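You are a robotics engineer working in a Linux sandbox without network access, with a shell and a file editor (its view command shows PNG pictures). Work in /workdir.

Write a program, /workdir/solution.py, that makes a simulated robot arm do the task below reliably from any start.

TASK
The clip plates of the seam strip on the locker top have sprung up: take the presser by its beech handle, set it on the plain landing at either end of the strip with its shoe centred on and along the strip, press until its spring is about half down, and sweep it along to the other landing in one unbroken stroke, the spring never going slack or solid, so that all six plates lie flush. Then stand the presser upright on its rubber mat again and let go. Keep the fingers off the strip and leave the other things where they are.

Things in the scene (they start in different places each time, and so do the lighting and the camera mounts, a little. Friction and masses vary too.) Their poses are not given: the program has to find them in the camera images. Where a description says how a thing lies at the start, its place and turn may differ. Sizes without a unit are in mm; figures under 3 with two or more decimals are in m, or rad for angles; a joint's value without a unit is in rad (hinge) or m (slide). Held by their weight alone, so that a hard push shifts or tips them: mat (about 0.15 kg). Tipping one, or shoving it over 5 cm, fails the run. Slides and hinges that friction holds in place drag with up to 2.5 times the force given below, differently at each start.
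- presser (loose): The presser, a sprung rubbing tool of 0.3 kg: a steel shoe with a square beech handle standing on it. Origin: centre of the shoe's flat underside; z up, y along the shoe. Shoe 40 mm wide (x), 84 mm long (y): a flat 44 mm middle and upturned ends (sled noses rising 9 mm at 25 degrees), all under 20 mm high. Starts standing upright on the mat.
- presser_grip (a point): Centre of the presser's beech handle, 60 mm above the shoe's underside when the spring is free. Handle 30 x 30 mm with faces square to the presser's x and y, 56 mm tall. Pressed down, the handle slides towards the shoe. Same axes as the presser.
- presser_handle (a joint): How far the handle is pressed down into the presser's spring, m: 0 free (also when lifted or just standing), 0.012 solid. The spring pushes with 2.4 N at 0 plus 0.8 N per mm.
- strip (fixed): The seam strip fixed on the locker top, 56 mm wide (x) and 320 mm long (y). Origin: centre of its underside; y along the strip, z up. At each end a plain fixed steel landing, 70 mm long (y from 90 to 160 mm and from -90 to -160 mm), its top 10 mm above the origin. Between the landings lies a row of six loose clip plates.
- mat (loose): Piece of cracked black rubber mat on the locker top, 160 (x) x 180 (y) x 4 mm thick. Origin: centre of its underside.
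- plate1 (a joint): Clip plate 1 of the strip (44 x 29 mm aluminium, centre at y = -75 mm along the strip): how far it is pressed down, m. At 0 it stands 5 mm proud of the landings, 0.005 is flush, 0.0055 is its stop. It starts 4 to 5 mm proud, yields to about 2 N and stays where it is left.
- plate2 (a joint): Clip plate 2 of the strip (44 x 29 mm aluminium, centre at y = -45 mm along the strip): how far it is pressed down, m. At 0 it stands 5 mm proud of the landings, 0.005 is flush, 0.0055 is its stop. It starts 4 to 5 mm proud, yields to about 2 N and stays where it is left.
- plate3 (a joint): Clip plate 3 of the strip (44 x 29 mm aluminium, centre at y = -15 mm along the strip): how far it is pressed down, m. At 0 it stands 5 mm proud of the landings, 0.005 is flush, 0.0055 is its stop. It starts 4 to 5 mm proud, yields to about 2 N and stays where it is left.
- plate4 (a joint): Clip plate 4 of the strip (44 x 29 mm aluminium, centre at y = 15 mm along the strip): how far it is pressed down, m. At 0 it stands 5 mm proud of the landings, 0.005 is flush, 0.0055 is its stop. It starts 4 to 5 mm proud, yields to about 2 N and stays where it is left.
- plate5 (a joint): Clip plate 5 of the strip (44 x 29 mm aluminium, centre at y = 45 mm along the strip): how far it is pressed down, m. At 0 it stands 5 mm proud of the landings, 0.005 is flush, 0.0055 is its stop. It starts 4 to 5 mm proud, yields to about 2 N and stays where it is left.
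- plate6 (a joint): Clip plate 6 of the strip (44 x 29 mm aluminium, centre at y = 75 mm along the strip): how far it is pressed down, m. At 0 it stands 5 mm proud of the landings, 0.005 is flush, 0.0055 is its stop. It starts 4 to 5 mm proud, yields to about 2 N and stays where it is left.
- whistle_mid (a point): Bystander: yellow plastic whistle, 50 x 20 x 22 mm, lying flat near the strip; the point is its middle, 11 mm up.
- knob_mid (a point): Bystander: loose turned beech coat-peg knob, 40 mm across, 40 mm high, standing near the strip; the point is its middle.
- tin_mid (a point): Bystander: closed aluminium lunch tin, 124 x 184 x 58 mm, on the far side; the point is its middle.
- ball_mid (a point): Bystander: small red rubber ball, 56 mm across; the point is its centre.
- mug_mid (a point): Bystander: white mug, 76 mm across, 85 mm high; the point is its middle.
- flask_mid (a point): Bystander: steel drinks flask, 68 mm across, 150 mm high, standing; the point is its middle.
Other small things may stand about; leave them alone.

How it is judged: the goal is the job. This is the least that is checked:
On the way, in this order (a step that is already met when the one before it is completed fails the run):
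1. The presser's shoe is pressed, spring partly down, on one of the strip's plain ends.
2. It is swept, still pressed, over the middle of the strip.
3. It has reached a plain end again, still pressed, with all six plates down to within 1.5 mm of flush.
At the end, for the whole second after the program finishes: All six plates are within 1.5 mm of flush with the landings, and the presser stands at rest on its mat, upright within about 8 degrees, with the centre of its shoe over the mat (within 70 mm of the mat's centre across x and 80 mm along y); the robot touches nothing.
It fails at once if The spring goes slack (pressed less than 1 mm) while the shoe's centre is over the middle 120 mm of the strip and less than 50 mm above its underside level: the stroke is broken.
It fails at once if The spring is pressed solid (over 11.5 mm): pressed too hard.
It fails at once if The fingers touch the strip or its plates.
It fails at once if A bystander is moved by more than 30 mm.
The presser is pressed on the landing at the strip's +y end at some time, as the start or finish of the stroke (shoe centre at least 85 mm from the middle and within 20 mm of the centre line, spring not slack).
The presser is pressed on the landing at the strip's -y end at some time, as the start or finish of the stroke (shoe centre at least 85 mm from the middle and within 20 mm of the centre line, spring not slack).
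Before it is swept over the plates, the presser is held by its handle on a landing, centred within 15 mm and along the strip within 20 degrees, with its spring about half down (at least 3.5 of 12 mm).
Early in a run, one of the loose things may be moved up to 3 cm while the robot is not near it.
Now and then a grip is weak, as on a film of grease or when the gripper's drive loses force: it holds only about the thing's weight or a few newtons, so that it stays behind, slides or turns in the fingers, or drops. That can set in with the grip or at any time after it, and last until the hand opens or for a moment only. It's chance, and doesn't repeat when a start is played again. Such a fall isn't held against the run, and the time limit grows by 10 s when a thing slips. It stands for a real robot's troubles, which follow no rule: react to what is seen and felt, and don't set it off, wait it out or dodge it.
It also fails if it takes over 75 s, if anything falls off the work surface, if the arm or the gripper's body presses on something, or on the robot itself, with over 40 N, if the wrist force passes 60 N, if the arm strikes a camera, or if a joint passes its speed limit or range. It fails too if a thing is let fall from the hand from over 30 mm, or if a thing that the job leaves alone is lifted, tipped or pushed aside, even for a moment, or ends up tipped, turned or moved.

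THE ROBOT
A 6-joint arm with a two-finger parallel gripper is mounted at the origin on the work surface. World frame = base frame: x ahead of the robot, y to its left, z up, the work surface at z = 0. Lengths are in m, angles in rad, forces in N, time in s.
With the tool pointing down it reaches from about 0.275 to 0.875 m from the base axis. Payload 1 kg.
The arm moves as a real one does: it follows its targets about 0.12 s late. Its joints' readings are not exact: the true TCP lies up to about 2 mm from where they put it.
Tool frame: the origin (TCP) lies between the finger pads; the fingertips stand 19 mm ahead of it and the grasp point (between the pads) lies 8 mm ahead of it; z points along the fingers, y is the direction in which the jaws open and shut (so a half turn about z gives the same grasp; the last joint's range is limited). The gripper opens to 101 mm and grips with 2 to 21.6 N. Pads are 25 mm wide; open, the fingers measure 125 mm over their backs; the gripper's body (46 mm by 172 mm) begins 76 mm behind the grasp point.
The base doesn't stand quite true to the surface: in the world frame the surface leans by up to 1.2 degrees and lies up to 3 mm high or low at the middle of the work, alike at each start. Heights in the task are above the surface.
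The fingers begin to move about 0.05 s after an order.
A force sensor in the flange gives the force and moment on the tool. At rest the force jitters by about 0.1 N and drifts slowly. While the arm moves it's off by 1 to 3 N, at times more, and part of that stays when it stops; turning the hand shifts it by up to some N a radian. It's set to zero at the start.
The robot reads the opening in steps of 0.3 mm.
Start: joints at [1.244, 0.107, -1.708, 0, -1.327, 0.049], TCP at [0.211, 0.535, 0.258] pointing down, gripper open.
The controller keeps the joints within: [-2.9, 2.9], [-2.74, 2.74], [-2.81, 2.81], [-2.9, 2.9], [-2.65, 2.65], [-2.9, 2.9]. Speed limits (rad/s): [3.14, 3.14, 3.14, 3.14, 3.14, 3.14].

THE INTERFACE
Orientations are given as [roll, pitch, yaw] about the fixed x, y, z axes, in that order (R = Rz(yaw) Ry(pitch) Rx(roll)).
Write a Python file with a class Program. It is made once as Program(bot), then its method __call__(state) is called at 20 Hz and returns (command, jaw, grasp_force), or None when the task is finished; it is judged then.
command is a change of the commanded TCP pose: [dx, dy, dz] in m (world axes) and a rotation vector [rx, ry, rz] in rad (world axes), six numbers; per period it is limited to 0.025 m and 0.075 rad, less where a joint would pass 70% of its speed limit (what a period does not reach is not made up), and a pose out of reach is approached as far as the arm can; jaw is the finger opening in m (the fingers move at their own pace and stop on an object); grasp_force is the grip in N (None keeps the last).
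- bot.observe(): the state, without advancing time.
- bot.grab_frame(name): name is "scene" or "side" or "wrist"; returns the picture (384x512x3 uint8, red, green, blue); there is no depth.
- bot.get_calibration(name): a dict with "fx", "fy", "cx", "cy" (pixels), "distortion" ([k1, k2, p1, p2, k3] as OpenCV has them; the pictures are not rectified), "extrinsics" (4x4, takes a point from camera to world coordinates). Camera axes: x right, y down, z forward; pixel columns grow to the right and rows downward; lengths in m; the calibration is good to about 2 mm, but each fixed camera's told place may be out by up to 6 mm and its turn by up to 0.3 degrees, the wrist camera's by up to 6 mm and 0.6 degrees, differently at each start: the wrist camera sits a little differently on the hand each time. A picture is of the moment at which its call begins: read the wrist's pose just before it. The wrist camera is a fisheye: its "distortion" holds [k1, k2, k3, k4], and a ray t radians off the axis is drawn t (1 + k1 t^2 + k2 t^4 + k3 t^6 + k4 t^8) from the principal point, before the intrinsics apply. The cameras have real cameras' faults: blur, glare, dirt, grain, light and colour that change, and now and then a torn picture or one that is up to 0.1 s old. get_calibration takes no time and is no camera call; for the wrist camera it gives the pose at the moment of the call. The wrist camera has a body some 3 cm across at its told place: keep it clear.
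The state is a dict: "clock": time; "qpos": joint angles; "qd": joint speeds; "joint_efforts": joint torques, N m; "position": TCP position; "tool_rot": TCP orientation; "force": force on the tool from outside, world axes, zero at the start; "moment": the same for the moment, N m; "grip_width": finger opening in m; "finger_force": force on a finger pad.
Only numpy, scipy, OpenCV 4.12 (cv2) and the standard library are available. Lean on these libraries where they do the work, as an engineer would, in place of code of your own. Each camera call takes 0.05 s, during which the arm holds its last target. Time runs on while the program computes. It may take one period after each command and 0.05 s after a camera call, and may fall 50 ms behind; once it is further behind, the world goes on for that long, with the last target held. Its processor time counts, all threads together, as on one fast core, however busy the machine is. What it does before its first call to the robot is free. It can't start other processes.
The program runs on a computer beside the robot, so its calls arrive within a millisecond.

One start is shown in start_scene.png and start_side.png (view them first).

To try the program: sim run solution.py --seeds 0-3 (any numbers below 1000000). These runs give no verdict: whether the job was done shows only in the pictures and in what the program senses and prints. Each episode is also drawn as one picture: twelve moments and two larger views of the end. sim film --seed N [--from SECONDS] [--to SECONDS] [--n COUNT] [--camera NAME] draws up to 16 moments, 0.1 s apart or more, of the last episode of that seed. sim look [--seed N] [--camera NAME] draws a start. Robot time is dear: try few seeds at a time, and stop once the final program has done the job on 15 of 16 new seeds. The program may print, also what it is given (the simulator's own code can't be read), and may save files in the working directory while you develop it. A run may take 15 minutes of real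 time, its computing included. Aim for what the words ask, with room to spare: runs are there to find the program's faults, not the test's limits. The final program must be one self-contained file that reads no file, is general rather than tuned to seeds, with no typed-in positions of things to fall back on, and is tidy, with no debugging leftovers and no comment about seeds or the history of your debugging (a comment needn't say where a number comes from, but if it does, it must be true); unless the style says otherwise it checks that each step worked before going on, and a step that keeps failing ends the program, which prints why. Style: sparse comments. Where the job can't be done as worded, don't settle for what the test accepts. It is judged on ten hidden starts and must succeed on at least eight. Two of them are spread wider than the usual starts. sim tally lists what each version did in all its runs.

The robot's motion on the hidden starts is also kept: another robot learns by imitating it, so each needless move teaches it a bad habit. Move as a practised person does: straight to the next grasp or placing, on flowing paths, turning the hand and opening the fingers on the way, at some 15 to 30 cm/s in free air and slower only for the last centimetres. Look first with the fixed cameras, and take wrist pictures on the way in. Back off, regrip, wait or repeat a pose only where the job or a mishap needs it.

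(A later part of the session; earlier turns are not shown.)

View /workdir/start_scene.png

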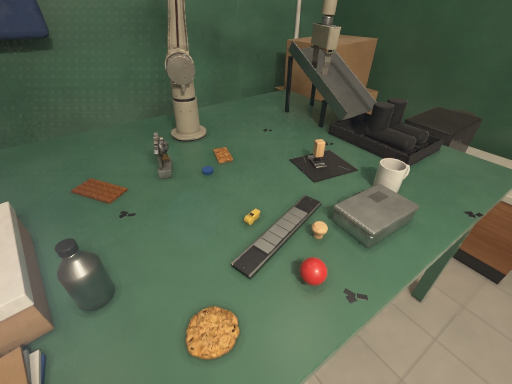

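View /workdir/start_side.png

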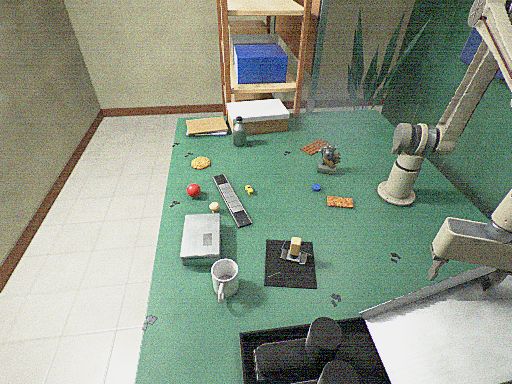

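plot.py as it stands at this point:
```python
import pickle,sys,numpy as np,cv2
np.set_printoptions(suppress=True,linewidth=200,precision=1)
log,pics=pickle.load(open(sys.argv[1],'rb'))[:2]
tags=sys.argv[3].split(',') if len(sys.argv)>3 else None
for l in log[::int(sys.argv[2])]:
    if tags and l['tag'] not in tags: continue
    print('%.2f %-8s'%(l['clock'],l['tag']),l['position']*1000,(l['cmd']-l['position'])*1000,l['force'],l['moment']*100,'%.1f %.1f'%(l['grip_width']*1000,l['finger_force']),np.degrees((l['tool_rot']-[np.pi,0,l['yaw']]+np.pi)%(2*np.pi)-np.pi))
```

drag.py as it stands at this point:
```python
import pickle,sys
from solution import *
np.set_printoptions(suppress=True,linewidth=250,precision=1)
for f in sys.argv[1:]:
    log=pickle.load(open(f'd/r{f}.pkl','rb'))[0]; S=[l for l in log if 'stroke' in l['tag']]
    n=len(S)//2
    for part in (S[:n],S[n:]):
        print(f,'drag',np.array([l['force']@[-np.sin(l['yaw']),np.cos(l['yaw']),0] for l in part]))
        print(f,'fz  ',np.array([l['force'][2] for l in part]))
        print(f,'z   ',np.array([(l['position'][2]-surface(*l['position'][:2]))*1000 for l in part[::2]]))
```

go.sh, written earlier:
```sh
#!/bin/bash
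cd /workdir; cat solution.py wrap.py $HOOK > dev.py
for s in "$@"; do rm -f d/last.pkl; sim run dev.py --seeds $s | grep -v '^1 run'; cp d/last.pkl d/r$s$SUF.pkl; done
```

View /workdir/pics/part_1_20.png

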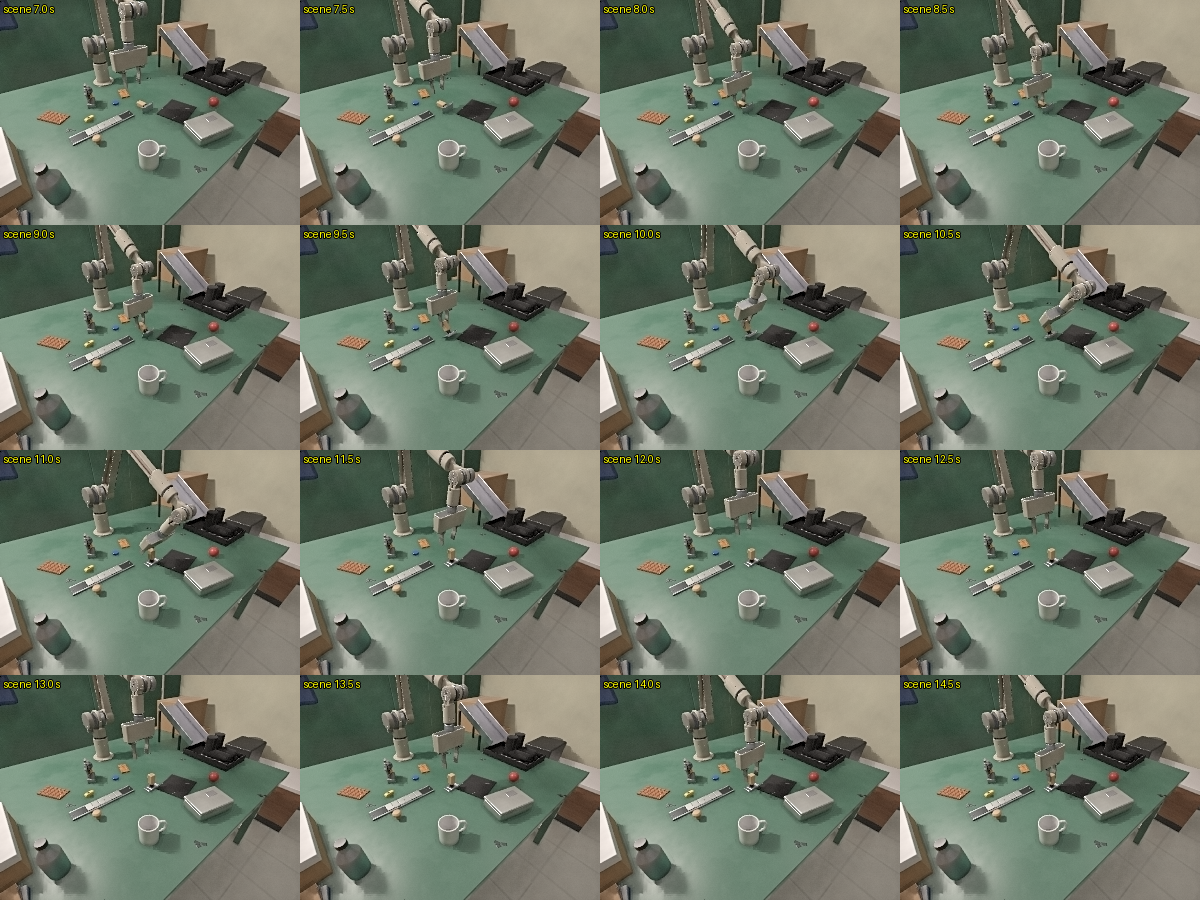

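```bash
cd /workdir; python3 -m pyflakes solution.py 2>/dev/null; ./go.sh 100 101 102 103 104 105 106 107 | grep -v drawn; python3 chk.py 100 101 102 103 104 105 106 107
```

```text
seed 100: ran (15.07 s, 0.32 s of it while the program computed)
  peaks (forces smoothed over 0.04 s; joint_speed as a share of its limit): {'wrist_N': 11.72, 'joint_speed': 0.38}
seed 101: ran (14.79 s, 0.29 s of it while the program computed)
  peaks (forces smoothed over 0.04 s; joint_speed as a share of its limit): {'wrist_N': 13.15, 'joint_speed': 0.34}
seed 102: ran (14.91 s, 0.31 s of it while the program computed)
  peaks (forces smoothed over 0.04 s; joint_speed as a share of its limit): {'wrist_N': 12.28, 'joint_speed': 0.33}
seed 103: ran (15.02 s, 0.32 s of it while the program computed)
  peaks (forces smoothed over 0.04 s; joint_speed as a share of its limit): {'wrist_N': 9.41, 'joint_speed': 0.23}
seed 104: ran (14.49 s, 0.29 s of it while the program computed)
  peaks (forces smoothed over 0.04 s; joint_speed as a share of its limit): {'wrist_N': 13.78, 'joint_speed': 0.28}
seed 105: ran (15.22 s, 0.33 s of it while the program computed)
  peaks (forces smoothed over 0.04 s; joint_speed as a share of its limit): {'wrist_N': 9.99, 'joint_speed': 0.2}
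seed 106: ran (15.61 s, 0.31 s of it while the program computed)
  peaks (forces smoothed over 0.04 s; joint_speed as a share of its limit): {'wrist_N': 9.71, 'joint_speed': 0.34}
seed 107: ran (14.94 s, 0.34 s of it while the program computed)
  peaks (forces smoothed over 0.04 s; joint_speed as a share of its limit): {'wrist_N': 10.02, 'joint_speed': 0.21}
100 chute 21 start [  3.8 127.7] end [   0.7 -118.9] wrist-fixed yaw 0.0 pos [ 2.7 -3.3] n 4 spring 4.5..6.4 return h 70 presser moved [ 1.1 -6.9] dyaw 3 hold None final 0.65 strip [488.7 -83. ] -21
101 chute 18 start [  3.  126.2] end [  -0.2 -121.5] wrist-fixed yaw 0.8 pos [-0.   0.8] n 5 spring 5.8..7.6 return h 72 presser moved [ 0.3 -1.4] dyaw 3 hold None final 0.63 strip [575.3 -53. ] 5
102 chute 18 start [  3.1 126.4] end [  -0.8 -121.4] wrist-fixed yaw 1.0 pos [4.9 4.2] n 5 spring 6.0..8.1 return h 71 presser moved [3.2 0.9] dyaw 1 hold None final 0.53 strip [454.8 -87.7] -9
103 chute 18 start [  3.  125.1] end [   0.4 -122. ] wrist-fixed yaw 1.0 pos [ 4.2 -6.6] n 4 spring 6.1..7.9 return h 72 presser moved [3.1 0.2] dyaw 1 hold None final 0.61 strip [ 608.  -210.5] 17
104 chute 20 start [  4.5 128.1] end [   4.3 -118.7] wrist-fixed yaw 1.0 pos [ 2.9 -2. ] n 4 spring 4.2..6.1 return h 74 presser moved [ 2.  -0.7] dyaw -2 hold None final 0.53 strip [688.6 -23.9] -17
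105 chute 20 start [  3.1 127.5] end [  -0.  -118.5] wrist-fixed yaw -0.3 pos [ 5.8 -2. ] n 4 spring 5.0..6.8 return h 73 presser moved [ 7.9 -3.9] dyaw 4 hold None final 0.56 strip [ 625.4 -176.8] 0
106 chute 17 start [  3.3 126.1] end [  -0.2 -120.6] wrist-fixed yaw 1.8 pos [ 4.1 -3.6] n 6 spring 5.8..7.2 return h 73 presser moved [ 3.3 -5.8] dyaw 3 hold None final 0.60 strip [ 628.4 -203.6] -0
107 chute 18 start [  3.8 126.1] end [   0.1 -120.4] wrist-fixed yaw 0.8 pos [-2.7 -2.3] n 4 spring 5.8..7.2 return h 73 presser moved [-4.5 -1.9] dyaw 1 hold None final 0.66 strip [ 643.8 -109.8] 11
```

```bash
cd /workdir; ./go.sh 108 109 110 111 112 113 114 115 | grep -v drawn; python3 chk.py 108 109 110 111 112 113 114 115
cat > fin.py <<'E'
import cv2,glob,numpy as np,pickle
ims=[]
for s in range(100,116):
    im=cv2.imread(sorted(glob.glob(f'pics/film_*_{s}.png'))[-1]); a=cv2.resize(im[675:,:600],(300,225),interpolation=cv2.INTER_AREA); b=im[800:1025,780:1030]; f=cv2.resize(im[:225,:300],(300,225)); e=im[450:675,900:1200]
    o=np.hstack([f[:,30:270],e[:,30:270],a[:,50:250]]); cv2.putText(o,str(s),(5,215),0,.7,(0,255,255),2); ims.append(o)
while len(ims)%3: ims.append(ims[0]*0)
cv2.imwrite('t.png',np.vstack([np.hstack(ims[i:i+3]) for i in range(0,len(ims),3)]))
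E
python3 fin.py
```

View /workdir/t.png

```text
seed 108: ran (14.81 s, 0.21 s of it while the program computed)
  peaks (forces smoothed over 0.04 s; joint_speed as a share of its limit): {'wrist_N': 16.16, 'joint_speed': 0.3}
seed 109: ran (14.48 s, 0.33 s of it while the program computed)
  peaks (forces smoothed over 0.04 s; joint_speed as a share of its limit): {'wrist_N': 13.66, 'joint_speed': 0.25}
seed 110: ran (14.91 s, 0.31 s of it while the program computed)
  peaks (forces smoothed over 0.04 s; joint_speed as a share of its limit): {'wrist_N': 13.09, 'joint_speed': 0.23}
seed 111: ran (15.73 s, 0.43 s of it while the program computed)
  peaks (forces smoothed over 0.04 s; joint_speed as a share of its limit): {'wrist_N': 13.25, 'joint_speed': 0.38}
seed 112: ran (14.26 s, 0.26 s of it while the program computed)
  peaks (forces smoothed over 0.04 s; joint_speed as a share of its limit): {'wrist_N': 9.96, 'joint_speed': 0.22}
seed 113: ran (14.8 s, 0.35 s of it while the program computed)
  peaks (forces smoothed over 0.04 s; joint_speed as a share of its limit): {'wrist_N': 11.9, 'joint_speed': 0.31}
seed 114: ran (19.35 s, 0.45 s of it while the program computed)
  peaks (forces smoothed over 0.04 s; joint_speed as a share of its limit): {'wrist_N': 15.27, 'joint_speed': 0.21}
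  printed:
    The handle slipped in the fingers: taking a new grip on the landing.
seed 115: ran (14.27 s, 0.27 s of it while the program computed)
  peaks (forces smoothed over 0.04 s; joint_speed as a share of its limit): {'wrist_N': 8.77, 'joint_speed': 0.61}
108 chute 18 start [  3.2 127.8] end [   1.1 -119.2] wrist-fixed yaw 0.5 pos [  1.6 -10.9] n 5 spring 4.7..7.3 return h 72 presser moved [-0.4 -6.4] dyaw 2 hold None final 0.61 strip [ 557.6 -192.2] -7
109 chute 19 start [  3.  126.1] end [   0.4 -123. ] wrist-fixed yaw 1.0 pos [  6.1 -10.1] n 6 spring 6.3..7.8 return h 68 presser moved [  2.1 -10.9] dyaw -1 hold None final 0.60 strip [427.4 -38. ] -7
110 chute 18 start [  2.9 128.8] end [  -0.5 -117.2] wrist-fixed yaw 1.0 pos [-2.6  8.8] n 4 spring 5.8..7.2 return h 73 presser moved [-6.   8.2] dyaw 1 hold None final 0.54 strip [630.6 -29.5] 0
111 chute 16 start [  2.8 127.3] end [  -0.7 -119.4] wrist-fixed yaw 0.3 pos [-0.7  0. ] n 7 spring 4.7..7.6 return h 73 presser moved [ 0.5 -1.8] dyaw -1 hold None final 0.62 strip [ 586.  -161.7] 7
112 chute 19 start [  3.7 125.8] end [  -0.  -121.1] wrist-fixed yaw 0.7 pos [-0.7  3.7] n 4 spring 4.4..6.0 return h 71 presser moved [-0.7  2.3] dyaw 0 hold None final 0.58 strip [495.5 -97.5] -22
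113 chute 19 start [  4.  126.3] end [   2.1 -122.7] wrist-fixed yaw 1.3 pos [ 3. -6.] n 4 spring 5.8..7.8 return h 73 presser moved [ 2.  -3.3] dyaw 1 hold None final 0.60 strip [ 572.7 -156.6] 6
114 chute 18 start [  3.  125.4] end [ -0.3 122.6] wrist-fixed yaw 0.8 pos [ 5.8 -8.3] n 5 spring 4.9..9.2 return h 9000 presser moved [ 7.6 -9.4] dyaw 0 hold None final 0.57 strip [ 526.8 -184.4] 10
115 chute 20 start [  3.9 125.7] end [   0.4 -120.7] wrist-fixed yaw 0.8 pos [0.  5.9] n 4 spring 6.0..7.2 return h 74 presser moved [-2.9  6.1] dyaw -0 hold None final 0.58 strip [647.6  -9. ] 15
```

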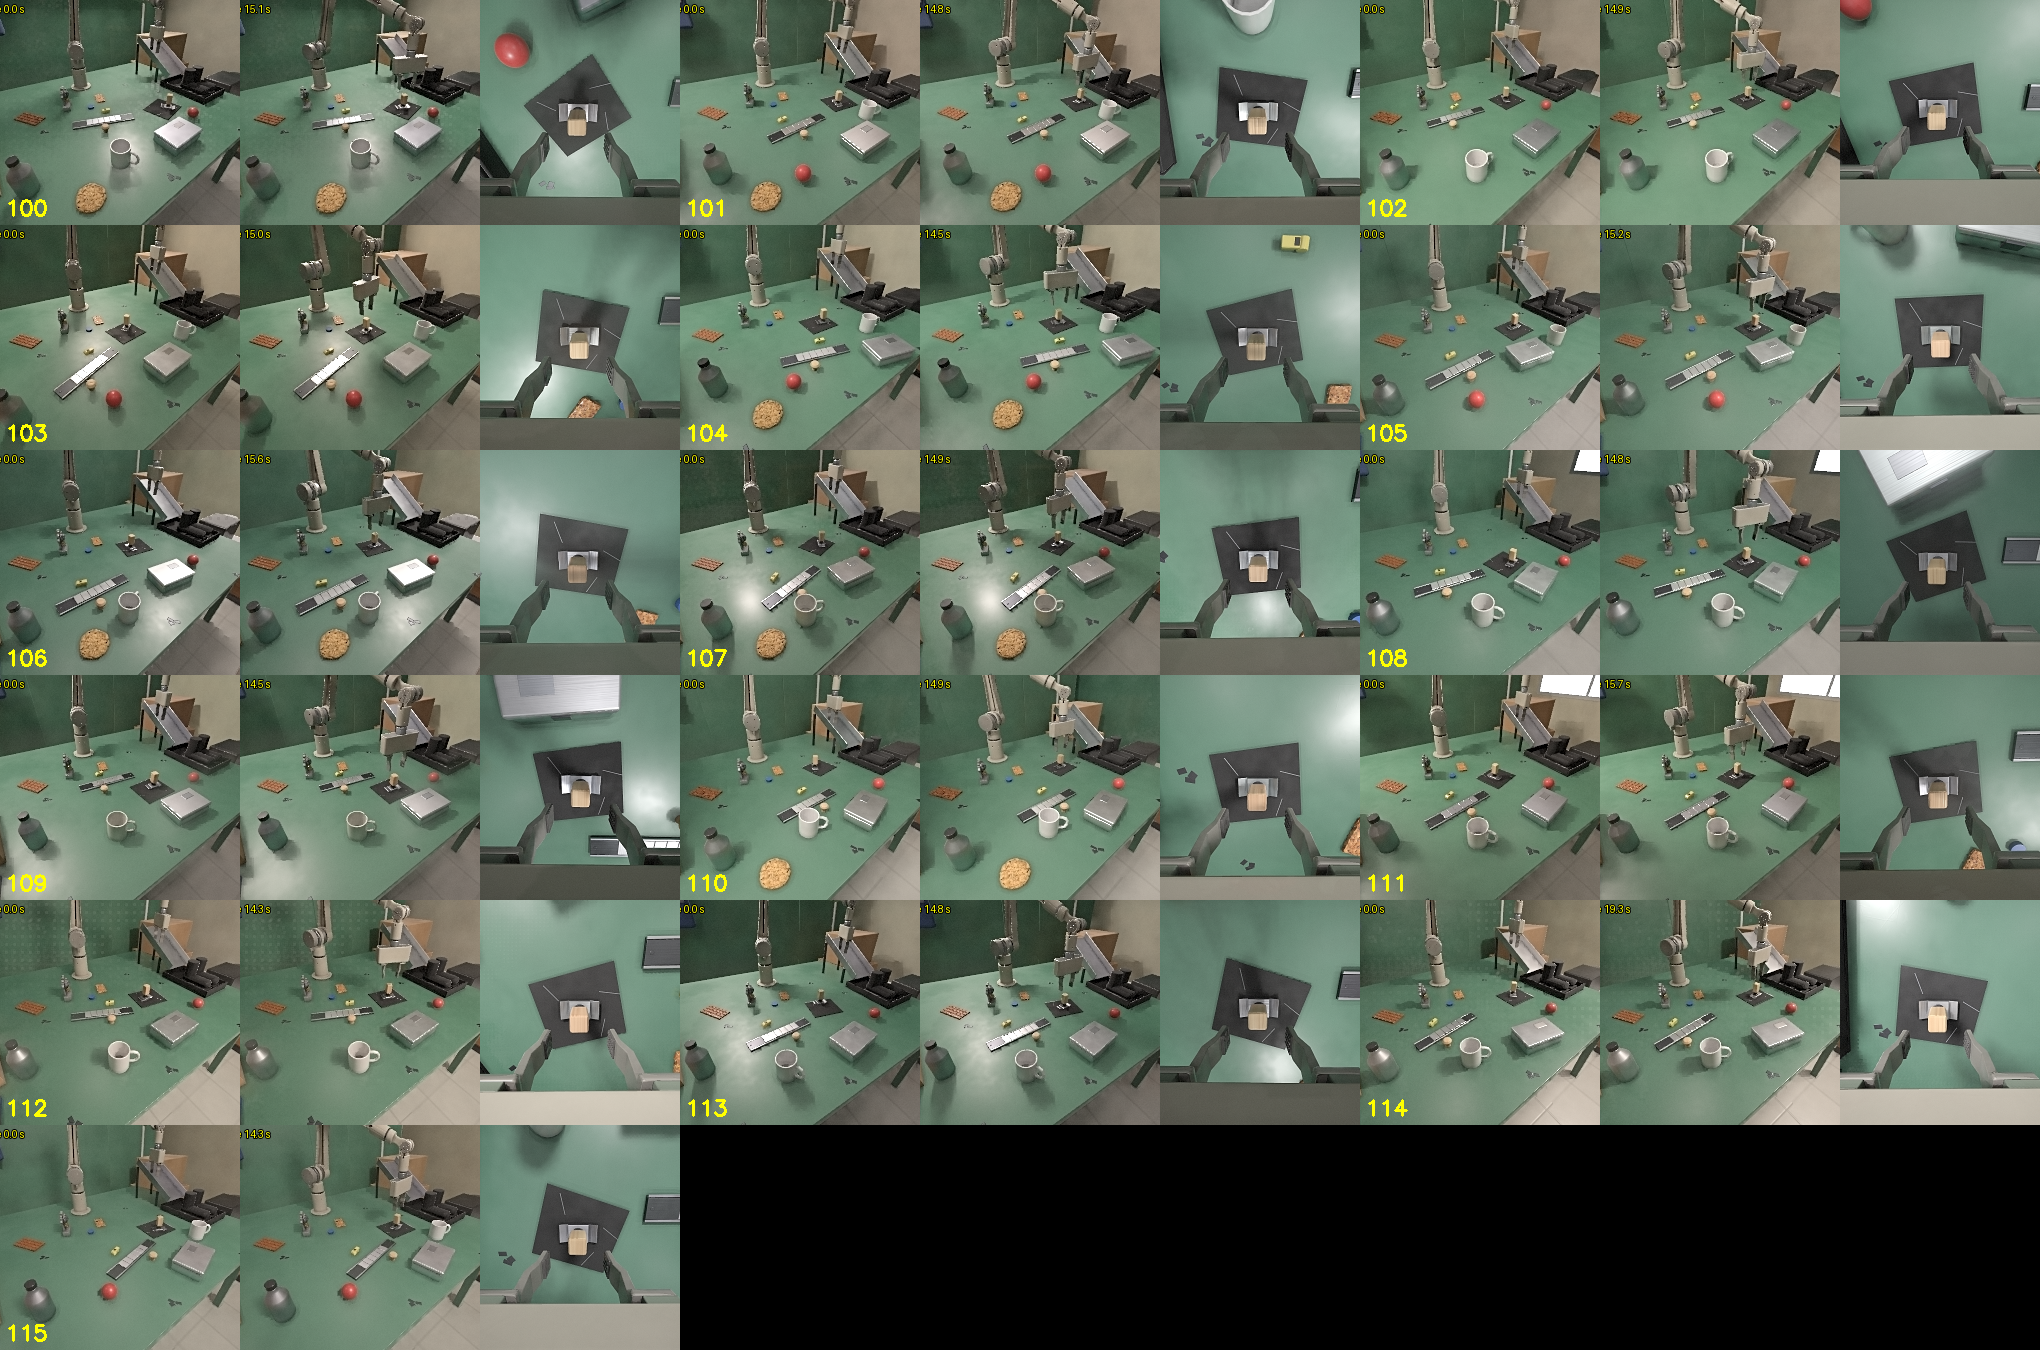

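```bash
cd /workdir; python3 plot.py d/r114.pkl 1 sweep.stroke,sweep.press | head -75 | cut -c1-140; python3 drag.py 108 104
```

```text
6.20 sweep.press [504.  -61.3  88.8] [-0.   0.1 -2.9] [-2.3 -1.  -0.3] [ 7.8 -4.1  5.8] 30.0 21.5 [ 0.6 -1.   0.1]
6.25 sweep.press [504.8 -61.4  88.9] [-0.8  0.2 -4. ] [-1.8 -1.3 -0.8] [9.4 2.3 4.5] 30.0 21.5 [ 0.5 -1.1  0.1]
6.30 sweep.press [505.5 -61.6  88.8] [-1.5  0.4 -5. ] [-2.2 -1.4  1.1] [ 4.1 17.8  2.8] 30.0 21.5 [ 0.5 -1.1  0. ]
6.35 sweep.press [506.  -61.7  88.5] [-1.9  0.6 -5.6] [-2.4 -1.6  1.4] [-0.9 20.9  4.7] 30.0 21.5 [ 0.5 -1.2  0.1]
6.40 sweep.press [506.1 -61.7  87.7] [-2.1  0.6 -5.7] [-2.8 -1.7  2.4] [ 0.2 25.7  3.9] 30.0 21.5 [ 0.5 -1.2  0.1]
6.45 sweep.press [506.1 -61.7  86.6] [-2.1  0.6 -5.3] [-2.7 -1.1  3.2] [-1.1 25.3  5.1] 30.0 21.5 [ 0.5 -1.2  0.1]
6.50 sweep.press [506.1 -61.7  85.6] [-2.1  0.6 -4.9] [-2.8 -1.4  4.1] [-0.3 28.1  3.8] 30.0 21.5 [ 0.5 -1.2  0.1]
6.55 sweep.press [506.1 -61.7  84.7] [-2.1  0.5 -4.4] [-2.6 -2.1  4.7] [-0.3 30.1  3.8] 30.0 21.5 [ 0.5 -1.2  0.1]
6.60 sweep.press [506.2 -61.7  83.8] [-2.1  0.5 -3.7] [-2.8 -2.2  5.6] [ 0.2 30.2  4.7] 30.0 21.5 [ 0.5 -1.2  0.1]
6.65 sweep.press [506.2 -61.7  83.1] [-2.1  0.5 -3.2] [-3.  -1.6  5.7] [-0.6 29.7  4.5] 30.0 21.5 [ 0.5 -1.2  0.1]
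6.70 sweep.press [506.2 -61.7  82.7] [-2.1  0.5 -2.8] [-3.2 -1.6  6.2] [ 0.1 30.9  4.3] 30.0 21.5 [ 0.5 -1.2  0.1]
6.75 sweep.press [506.2 -61.7  82.5] [-2.1  0.5 -2.7] [-3.1 -1.5  6.3] [ 1.1 32.3  4.1] 30.0 21.5 [ 0.5 -1.2  0.1]
6.80 sweep.stroke [506.2 -61.6  82.4] [-2.1 -0.3 -2.6] [-3.4 -1.5  6.3] [ 0.7 33.8  4.8] 30.0 21.5 [ 0.5 -1.2  0.1]
6.85 sweep.stroke [506.2 -61.6  82.3] [-2.  -1.8 -2.5] [-3.6 -1.8  6.2] [ 2.3 33.6  4.2] 30.0 21.5 [ 0.5 -1.2  0.1]
6.90 sweep.stroke [506.2 -61.7  82.3] [-1.8 -4.  -2.5] [-3.4 -1.2  6.7] [ 2.7 34.2  4.6] 30.0 21.5 [ 0.5 -1.2  0.1]
6.95 sweep.stroke [506.2 -61.8  82.2] [-1.4 -6.8 -2.4] [-3.3 -1.   6.7] [21.4 31.4  4.7] 30.0 21.5 [ 0.5 -1.2  0.1]
7.00 sweep.stroke [506.4 -62.3  82.1] [ -1.2 -10.1  -2.3] [-2.8  0.4  6.8] [47.4 24.4  5.2] 30.0 21.5 [ 0.6 -1.3  0. ]
7.05 sweep.stroke [506.7 -63.4  81.9] [ -0.8 -13.4  -2.2] [-2.2  1.5  6.5] [58.7 15.7  5. ] 30.0 21.5 [ 0.7 -1.3  0.1]
7.10 sweep.stroke [507.2 -66.   81.9] [ -0.5 -16.   -2.2] [-2.6  1.4  7. ] [59.5 16.4  4.9] 30.0 21.5 [ 0.7 -1.3  0.1]
7.15 sweep.stroke [507.8 -69.6  82. ] [ -0.4 -17.9  -2.2] [-2.6  1.1  7. ] [57.6 15.3  4.8] 30.0 21.5 [ 0.7 -1.4  0.1]
7.20 sweep.stroke [508.4 -73.3  82. ] [ -0.2 -19.6  -2.2] [-1.9  2.9  6.8] [86.5 14.9  6.8] 30.0 21.5 [ 0.8 -1.4  0. ]
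7.25 sweep.stroke [509.3 -78.9  81.9] [ -0.2 -19.4  -2.2] [-1.1 -0.4  6.7] [24.3 12.1  5.6] 30.0 21.5 [ 0.6 -1.4  0.2]
7.30 sweep.stroke [510.1 -85.3  82. ] [ -0.2 -18.5  -2.3] [-1.6 -0.7  6.7] [17.9 17.3  3.1] 30.0 21.5 [ 0.5 -1.4  0.1]
7.35 sweep.stroke [510.9 -90.4  82. ] [ -0.2 -18.9  -2.4] [-1.1  0.9  5.9] [44.1 12.4  3.8] 30.0 21.5 [ 0.6 -1.4  0. ]
7.40 sweep.stroke [511.5 -94.8  81.8] [  0.1 -19.9  -2.3] [-2.   2.5  6.4] [85.9 11.4  5. ] 30.0 21.5 [ 0.7 -1.4 -0. ]
7.45 sweep.stroke [511.8 -98.9  81.4] [  0.7 -21.2  -2.1] [-1.6  3.   6. ] [94.7 16.6  6.7] 30.0 21.5 [ 0.8 -1.3  0. ]
7.50 sweep.stroke [ 512.3 -103.5   81.1] [  1.1 -22.   -1.9] [-2.4  6.2  6.2] [141.4  13.4  12.2] 30.0 21.5 [ 1.  -1.3 -0. ]
7.55 sweep.stroke [ 513.5 -111.    81. ] [  0.8 -19.9  -1.9] [-1.8 -0.7  6.2] [39.1 13.4  5.4] 30.0 21.5 [ 0.6 -1.3  0.2]
7.60 sweep.stroke [ 514.7 -118.6   81.4] [  0.6 -17.8  -2.2] [-1.9 -2.2  6.7] [-7.7 17.8  3.6] 30.0 21.5 [ 0.4 -1.3  0.1]
7.65 sweep.stroke [ 515.8 -122.7   81.3] [  0.3 -19.1  -2.3] [-2.3  1.9  6.4] [71.6 10.4  5.4] 30.0 21.5 [ 0.6 -1.4 -0. ]
7.70 sweep.stroke [ 516.4 -126.4   80.9] [  0.7 -20.8  -1.8] [-2.1  2.4  7.1] [81.7 10.   5.6] 30.0 21.5 [ 0.8 -1.3  0.1]
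7.75 sweep.stroke [ 517.  -132.1   80.6] [  0.9 -20.5  -1.5] [-2.2  2.   7.1] [72.9 15.6  5.4] 30.0 21.5 [ 0.7 -1.3  0.1]
7.80 sweep.stroke [ 518.1 -139.    80.6] [  0.7 -19.   -1.6] [-1.8 -1.5  6.5] [ 0.4 15.5  7.9] 30.0 21.5 [ 0.5 -1.3  0.3]
7.85 sweep.stroke [ 519.5 -145.7   81.1] [  0.3 -17.8  -2.1] [-1.9 -1.6  6.1] [10.2 13.8  5.4] 30.0 21.5 [ 0.4 -1.3  0.1]
7.90 sweep.stroke [ 520.4 -150.6   81.1] [  0.3 -18.2  -2.3] [-2.1 -0.4  6.4] [49.4  9.2  6.1] 30.0 21.5 [ 0.5 -1.3  0.1]
7.95 sweep.stroke [ 520.7 -153.4   80.6] [  1.  -20.9  -1.8] [-2.   3.1  6.8] [87.4 14.8  7.2] 30.0 21.5 [ 0.8 -1.3  0.1]
8.00 sweep.stroke [ 521.3 -158.    80.1] [  1.4 -21.7  -1.3] [-2.3  3.2  6.8] [103.7  14.    5.3] 30.0 21.5 [ 0.9 -1.2  0. ]
8.05 sweep.stroke [ 521.9 -163.4   80. ] [  1.7 -21.7  -1.1] [-2.5  4.6  7.3] [126.2  11.1   7.4] 30.0 21.5 [ 1.  -1.2 -0.1]
8.10 sweep.stroke [ 523.7 -171.5   80.2] [  0.9 -19.1  -1.3] [-0.9 -0.7  6.9] [12.9  5.4  2.6] 30.0 21.5 [ 0.5 -1.3  0.2]
8.15 sweep.stroke [ 525.1 -178.7   80.8] [  0.4 -17.2  -2. ] [-2.2 -2.8  6.4] [-4.8 19.2  5.1] 30.0 21.5 [ 0.4 -1.3  0.2]
8.20 sweep.stroke [ 525.7 -182.9   80.8] [  0.8 -18.4  -2. ] [-2.2  1.   6.9] [60.4 11.3  5.5] 30.0 21.5 [ 0.6 -1.3  0. ]
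8.25 sweep.stroke [ 526.3 -186.3   80.2] [  1.2 -20.5  -1.4] [-2.5  2.6  6.4] [74.8 13.1  5.3] 30.0 21.5 [ 0.7 -1.2  0.1]
8.30 sweep.stroke [ 527.  -191.5   79.8] [  1.4 -20.7  -1.2] [-2.2  2.1  6.2] [78.7 12.   6.4] 30.0 21.5 [ 0.8 -1.2  0.1]
8.35 sweep.stroke [ 528.1 -198.2   79.9] [  1.4 -19.4  -1.4] [-2.  -1.1  5.5] [ 6.2 18.5  7.8] 30.0 21.5 [ 0.5 -1.2  0.3]
8.40 sweep.stroke [ 529.4 -205.3   80.4] [  1.  -17.7  -2. ] [-2.3  0.5  6.2] [14.1 16.5  4.6] 30.0 21.5 [ 0.5 -1.2  0.1]
8.45 sweep.stroke [ 530.4 -210.9   80.4] [  1.  -17.6  -2.1] [-1.7 -0.6  6.6] [25.2 20.1  3.9] 30.0 21.5 [ 0.4 -1.2  0.1]
8.50 sweep.stroke [ 530.9 -213.9   79.9] [  1.5 -20.   -1.6] [-2.5  2.1  6.7] [75.5 15.7  5.6] 30.0 21.5 [ 0.7 -1.2  0.1]
8.55 sweep.stroke [ 531.6 -218.1   79.2] [  1.8 -21.2  -1. ] [-1.4  3.1  6.7] [93.3 14.1  7. ] 30.0 21.5 [ 0.9 -1.1  0.1]
8.60 sweep.stroke [ 532.5 -223.7   79.1] [  1.9 -20.9  -0.8] [-2.4  3.1  7.4] [72.5 15.2  4. ] 30.0 21.5 [ 0.8 -1.1  0. ]
8.65 sweep.stroke [ 533.9 -231.5   79.5] [  1.5 -18.6  -1.1] [-2.5 -0.5  7.3] [25.8 21.   6.1] 30.0 21.5 [ 0.5 -1.1  0.1]
8.70 sweep.stroke [ 535.  -238.1   79.8] [  1.5 -17.4  -1.4] [-2.7 -1.4  7. ] [ 4.7 23.   4.7] 30.0 21.5 [ 0.4 -1.2  0.1]
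8.75 sweep.stroke [ 535.7 -242.6   79.7] [  1.7 -18.2  -1.1] [-2.2  0.9  7.6] [34.  22.6  6.4] 30.0 21.5 [ 0.5 -1.1  0.1]
8.80 sweep.stroke [ 536.6 -247.6   79.4] [  1.9 -18.7  -0.9] [-2.5  0.7  6.6] [35.1 21.9  5.9] 30.0 21.5 [ 0.6 -1.1  0.1]
8.85 sweep.stroke [ 537.  -250.3   79.2] [  2.5 -21.4  -0.5] [-2.6  4.7  8.1] [165.2  12.2   9.9] 30.0 21.5 [ 1.1 -1.1 -0.1]
8.90 sweep.stroke [ 537.2 -251.1   78.5] [  3.3 -26.    0.5] [-2.6  8.1  9.1] [223.5  26.6  11. ] 30.0 21.5 [ 1.5 -0.9 -0. ]
8.95 sweep.stroke [ 537.6 -253.2   77.6] [  4.  -29.3   1.8] [-3.7 12.8  9.9] [217.8  26.    4.9] 30.0 21.5 [ 1.9 -0.8 -0.1]
9.00 sweep.stroke [ 541.3 -267.1   78.3] [  1.2 -20.9   1.1] [-0.4  0.3  6.5] [17.5 -9.8  1.7] 30.0 21.5 [ 0.6 -1.1  0.2]
9.05 sweep.stroke [ 543.4 -278.6   80.9] [ -0.  -14.2  -1.7] [-1.2 -5.5  6. ] [-32.5   8.5   2.1] 30.0 21.5 [ 0.1 -1.3  0.1]
9.10 sweep.stroke [ 544.  -282.1   81.7] [  0.1 -15.1  -2.4] [-1.7 -0.4  6.8] [26.9 16.   2.9] 30.0 21.5 [ 0.3 -1.3  0.1]
9.15 sweep.stroke [ 544.8 -284.5   80.3] [ -0.1 -16.3  -1.1] [-1.7  2.5  6.4] [45.6  5.3  4.5] 30.0 21.5 [ 0.6 -1.2  0.1]
9.20 sweep.stroke [ 545.2 -289.9   79.6] [  0.  -13.8  -0.6] [-1.9  0.3  5.5] [29.9  6.5  4.9] 30.0 21.5 [ 0.6 -1.2  0.1]
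9.25 sweep.stroke [ 545.8 -296.    80. ] [-0.2 -9.7 -1. ] [-2.4 -0.8  6.3] [15.2  9.   3.6] 30.0 21.5 [ 0.5 -1.2  0.1]
9.30 sweep.stroke [ 546.7 -300.2   80.4] [-1.1 -5.4 -1.4] [-2.4 -0.4  6.9] [12.3 12.6  3.3] 30.0 21.5 [ 0.4 -1.2  0. ]
9.35 sweep.stroke [ 547.3 -302.8   80.1] [-1.8 -2.9 -1.2] [-1.   0.4  6.8] [23.2 10.9  2.5] 30.0 21.5 [ 0.5 -1.2  0. ]
9.40 sweep.stroke [ 547.6 -304.8   79.8] [-2.  -0.8 -0.8] [-1.1 -0.1  6.4] [21.9  6.1  3.8] 30.0 21.5 [ 0.4 -1.2  0. ]
10.75 sweep.press [ 545.9 -306.1   85.2] [-0.   0.5 -0.9] [-2.  -2.1 -0.4] [ 2.4 -2.6  5.5] 30.0 21.4 [ 0.5 -1.   0. ]
10.80 sweep.press [ 545.9 -306.1   85.2] [ 0.   0.5 -1.9] [-1.9 -2.3 -0.4] [ 3.  -2.7  5.6] 30.0 21.4 [ 0.5 -1.   0. ]
10.85 sweep.press [ 546.  -306.1   85.2] [ 0.   0.5 -2.9] [-2.1 -2.  -0.1] [ 3.  -0.7  5. ] 30.0 21.4 [ 0.5 -1.   0. ]
10.90 sweep.press [ 546.  -306.2   85.1] [ 0.   0.6 -3.9] [-2.4 -1.9  1. ] [ 8.5 10.4  6.1] 30.0 21.4 [ 0.5 -1.   0. ]
10.95 sweep.press [ 546.1 -306.2   84.7] [-0.1  0.6 -4.4] [-2.7 -1.6  1.7] [11.9 16.3  5.7] 30.0 21.4 [ 0.5 -1.   0.1]
11.00 sweep.press [ 546.3 -306.2   83.8] [-0.3  0.6 -4.5] [-2.6 -1.4  2.3] [15.3 19.4  6.8] 30.0 21.4 [ 0.5 -1.   0.1]
11.05 sweep.press [ 546.6 -306.3   83.1] [-0.6  0.7 -4.6] [-2.5 -1.5  2.9] [19.8 22.7  6.5] 30.0 21.4 [ 0.5 -1.   0.1]
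11.10 sweep.press [ 547.  -306.4   82.5] [-1.   0.8 -4.6] [-2.7 -1.5  3.5] [24.3 26.7  7.3] 30.0 21.4 [ 0.5 -1.1  0.1]
11.15 sweep.press [ 547.2 -306.4   81.7] [-1.2  0.9 -4.5] [-2.4 -1.4  3.9] [26.3 30.7  7.5] 30.0 21.4 [ 0.5 -1.1  0.1]
11.20 sweep.press [ 547.2 -306.4   80.9] [-1.2  0.9 -4.1] [-2.5 -1.1  4.3] [27.4 33.5  7.4] 30.0 21.4 [ 0.5 -1.1  0.1]
108 drag [-0.7 -0.5 -0.5  0.   0.8  0.8  2.8  3.9  3.3  6.1  0.9 -1.2  1.4  3.6  3.3 -0.4  0.5 -0.   1.7  2.2  1.3  0.1 -1.4  2.   3.  -1.7]
108 fz   [6.3 6.6 6.5 6.6 6.4 6.3 6.6 6.2 5.9 6.8 6.5 6.4 6.1 7.1 6.9 6.8 7.3 7.  6.5 6.4 7.2 6.5 6.1 6.4 6.4 7.8]
108 z    [83.5 83.4 83.3 83.7 83.7 83.9 83.9 83.8 83.6 83.4 83.7 83.7 83.6]
108 drag [-1.9 -1.1  1.   2.7  2.9  0.3 -0.1 -0.8  1.5  1.9  3.8 -0.4 -1.3  0.3  0.6  3.9  7.5 12.3  2.4 -0.1 -4.2  0.6  2.9  0.6 -1.1 -0.   0.5]
108 fz   [6.2 5.4 5.5 6.2 6.1 6.7 5.5 6.3 5.4 7.  6.8 5.6 6.7 5.9 5.9 7.4 8.  8.4 7.5 7.2 6.3 6.4 6.  6.3 6.2 6.2 6.3]
108 z    [83.7 83.9 83.6 83.7 83.7 83.4 83.6 83.6 83.1 82.4 85.  83.9 84.4 84.2]
104 drag [-1.6 -1.3 -1.4 -1.  -0.1  1.2  0.5  1.4  1.6  0.2 -0.2  0.5  0.3  2.5  3.8  6.  -1.6 -0.4  1.1  2.3  2.1 -0.3  1.1  1.4  2.5  3.2]
104 fz   [5.7 5.9 5.9 6.6 6.2 5.9 5.8 5.9 5.5 6.2 5.2 5.3 4.8 4.9 4.5 5.5 6.6 5.4 6.1 6.2 5.3 5.3 5.3 5.9 5.7 5.5]
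104 z    [82.8 82.6 82.3 82.8 83.4 83.6 82.8 83.6 83.7 82.4 83.5 83.1 82.8]
104 drag [ 5.4  0.4 -2.   2.6  3.4  3.3 -0.7  1.1 -0.1  1.9  4.   7.4 -0.9 -2.2  0.1  2.1  6.4  9.8  8.5  2.1 -4.7 -0.7  1.6  0.6 -0.5 -0.8 -0.1]
104 fz   [5.5 6.4 6.8 6.3 6.1 6.1 5.6 4.9 6.  5.1 6.  5.8 6.5 6.3 6.1 6.7 6.3 5.8 5.7 5.5 6.9 6.1 6.1 5.9 5.9 6.3 6.4]
104 z    [83.4 82.8 83.2 83.7 82.9 83.5 83.4 82.8 83.4 84.2 83.5 83.4 83.7 83.5]
```

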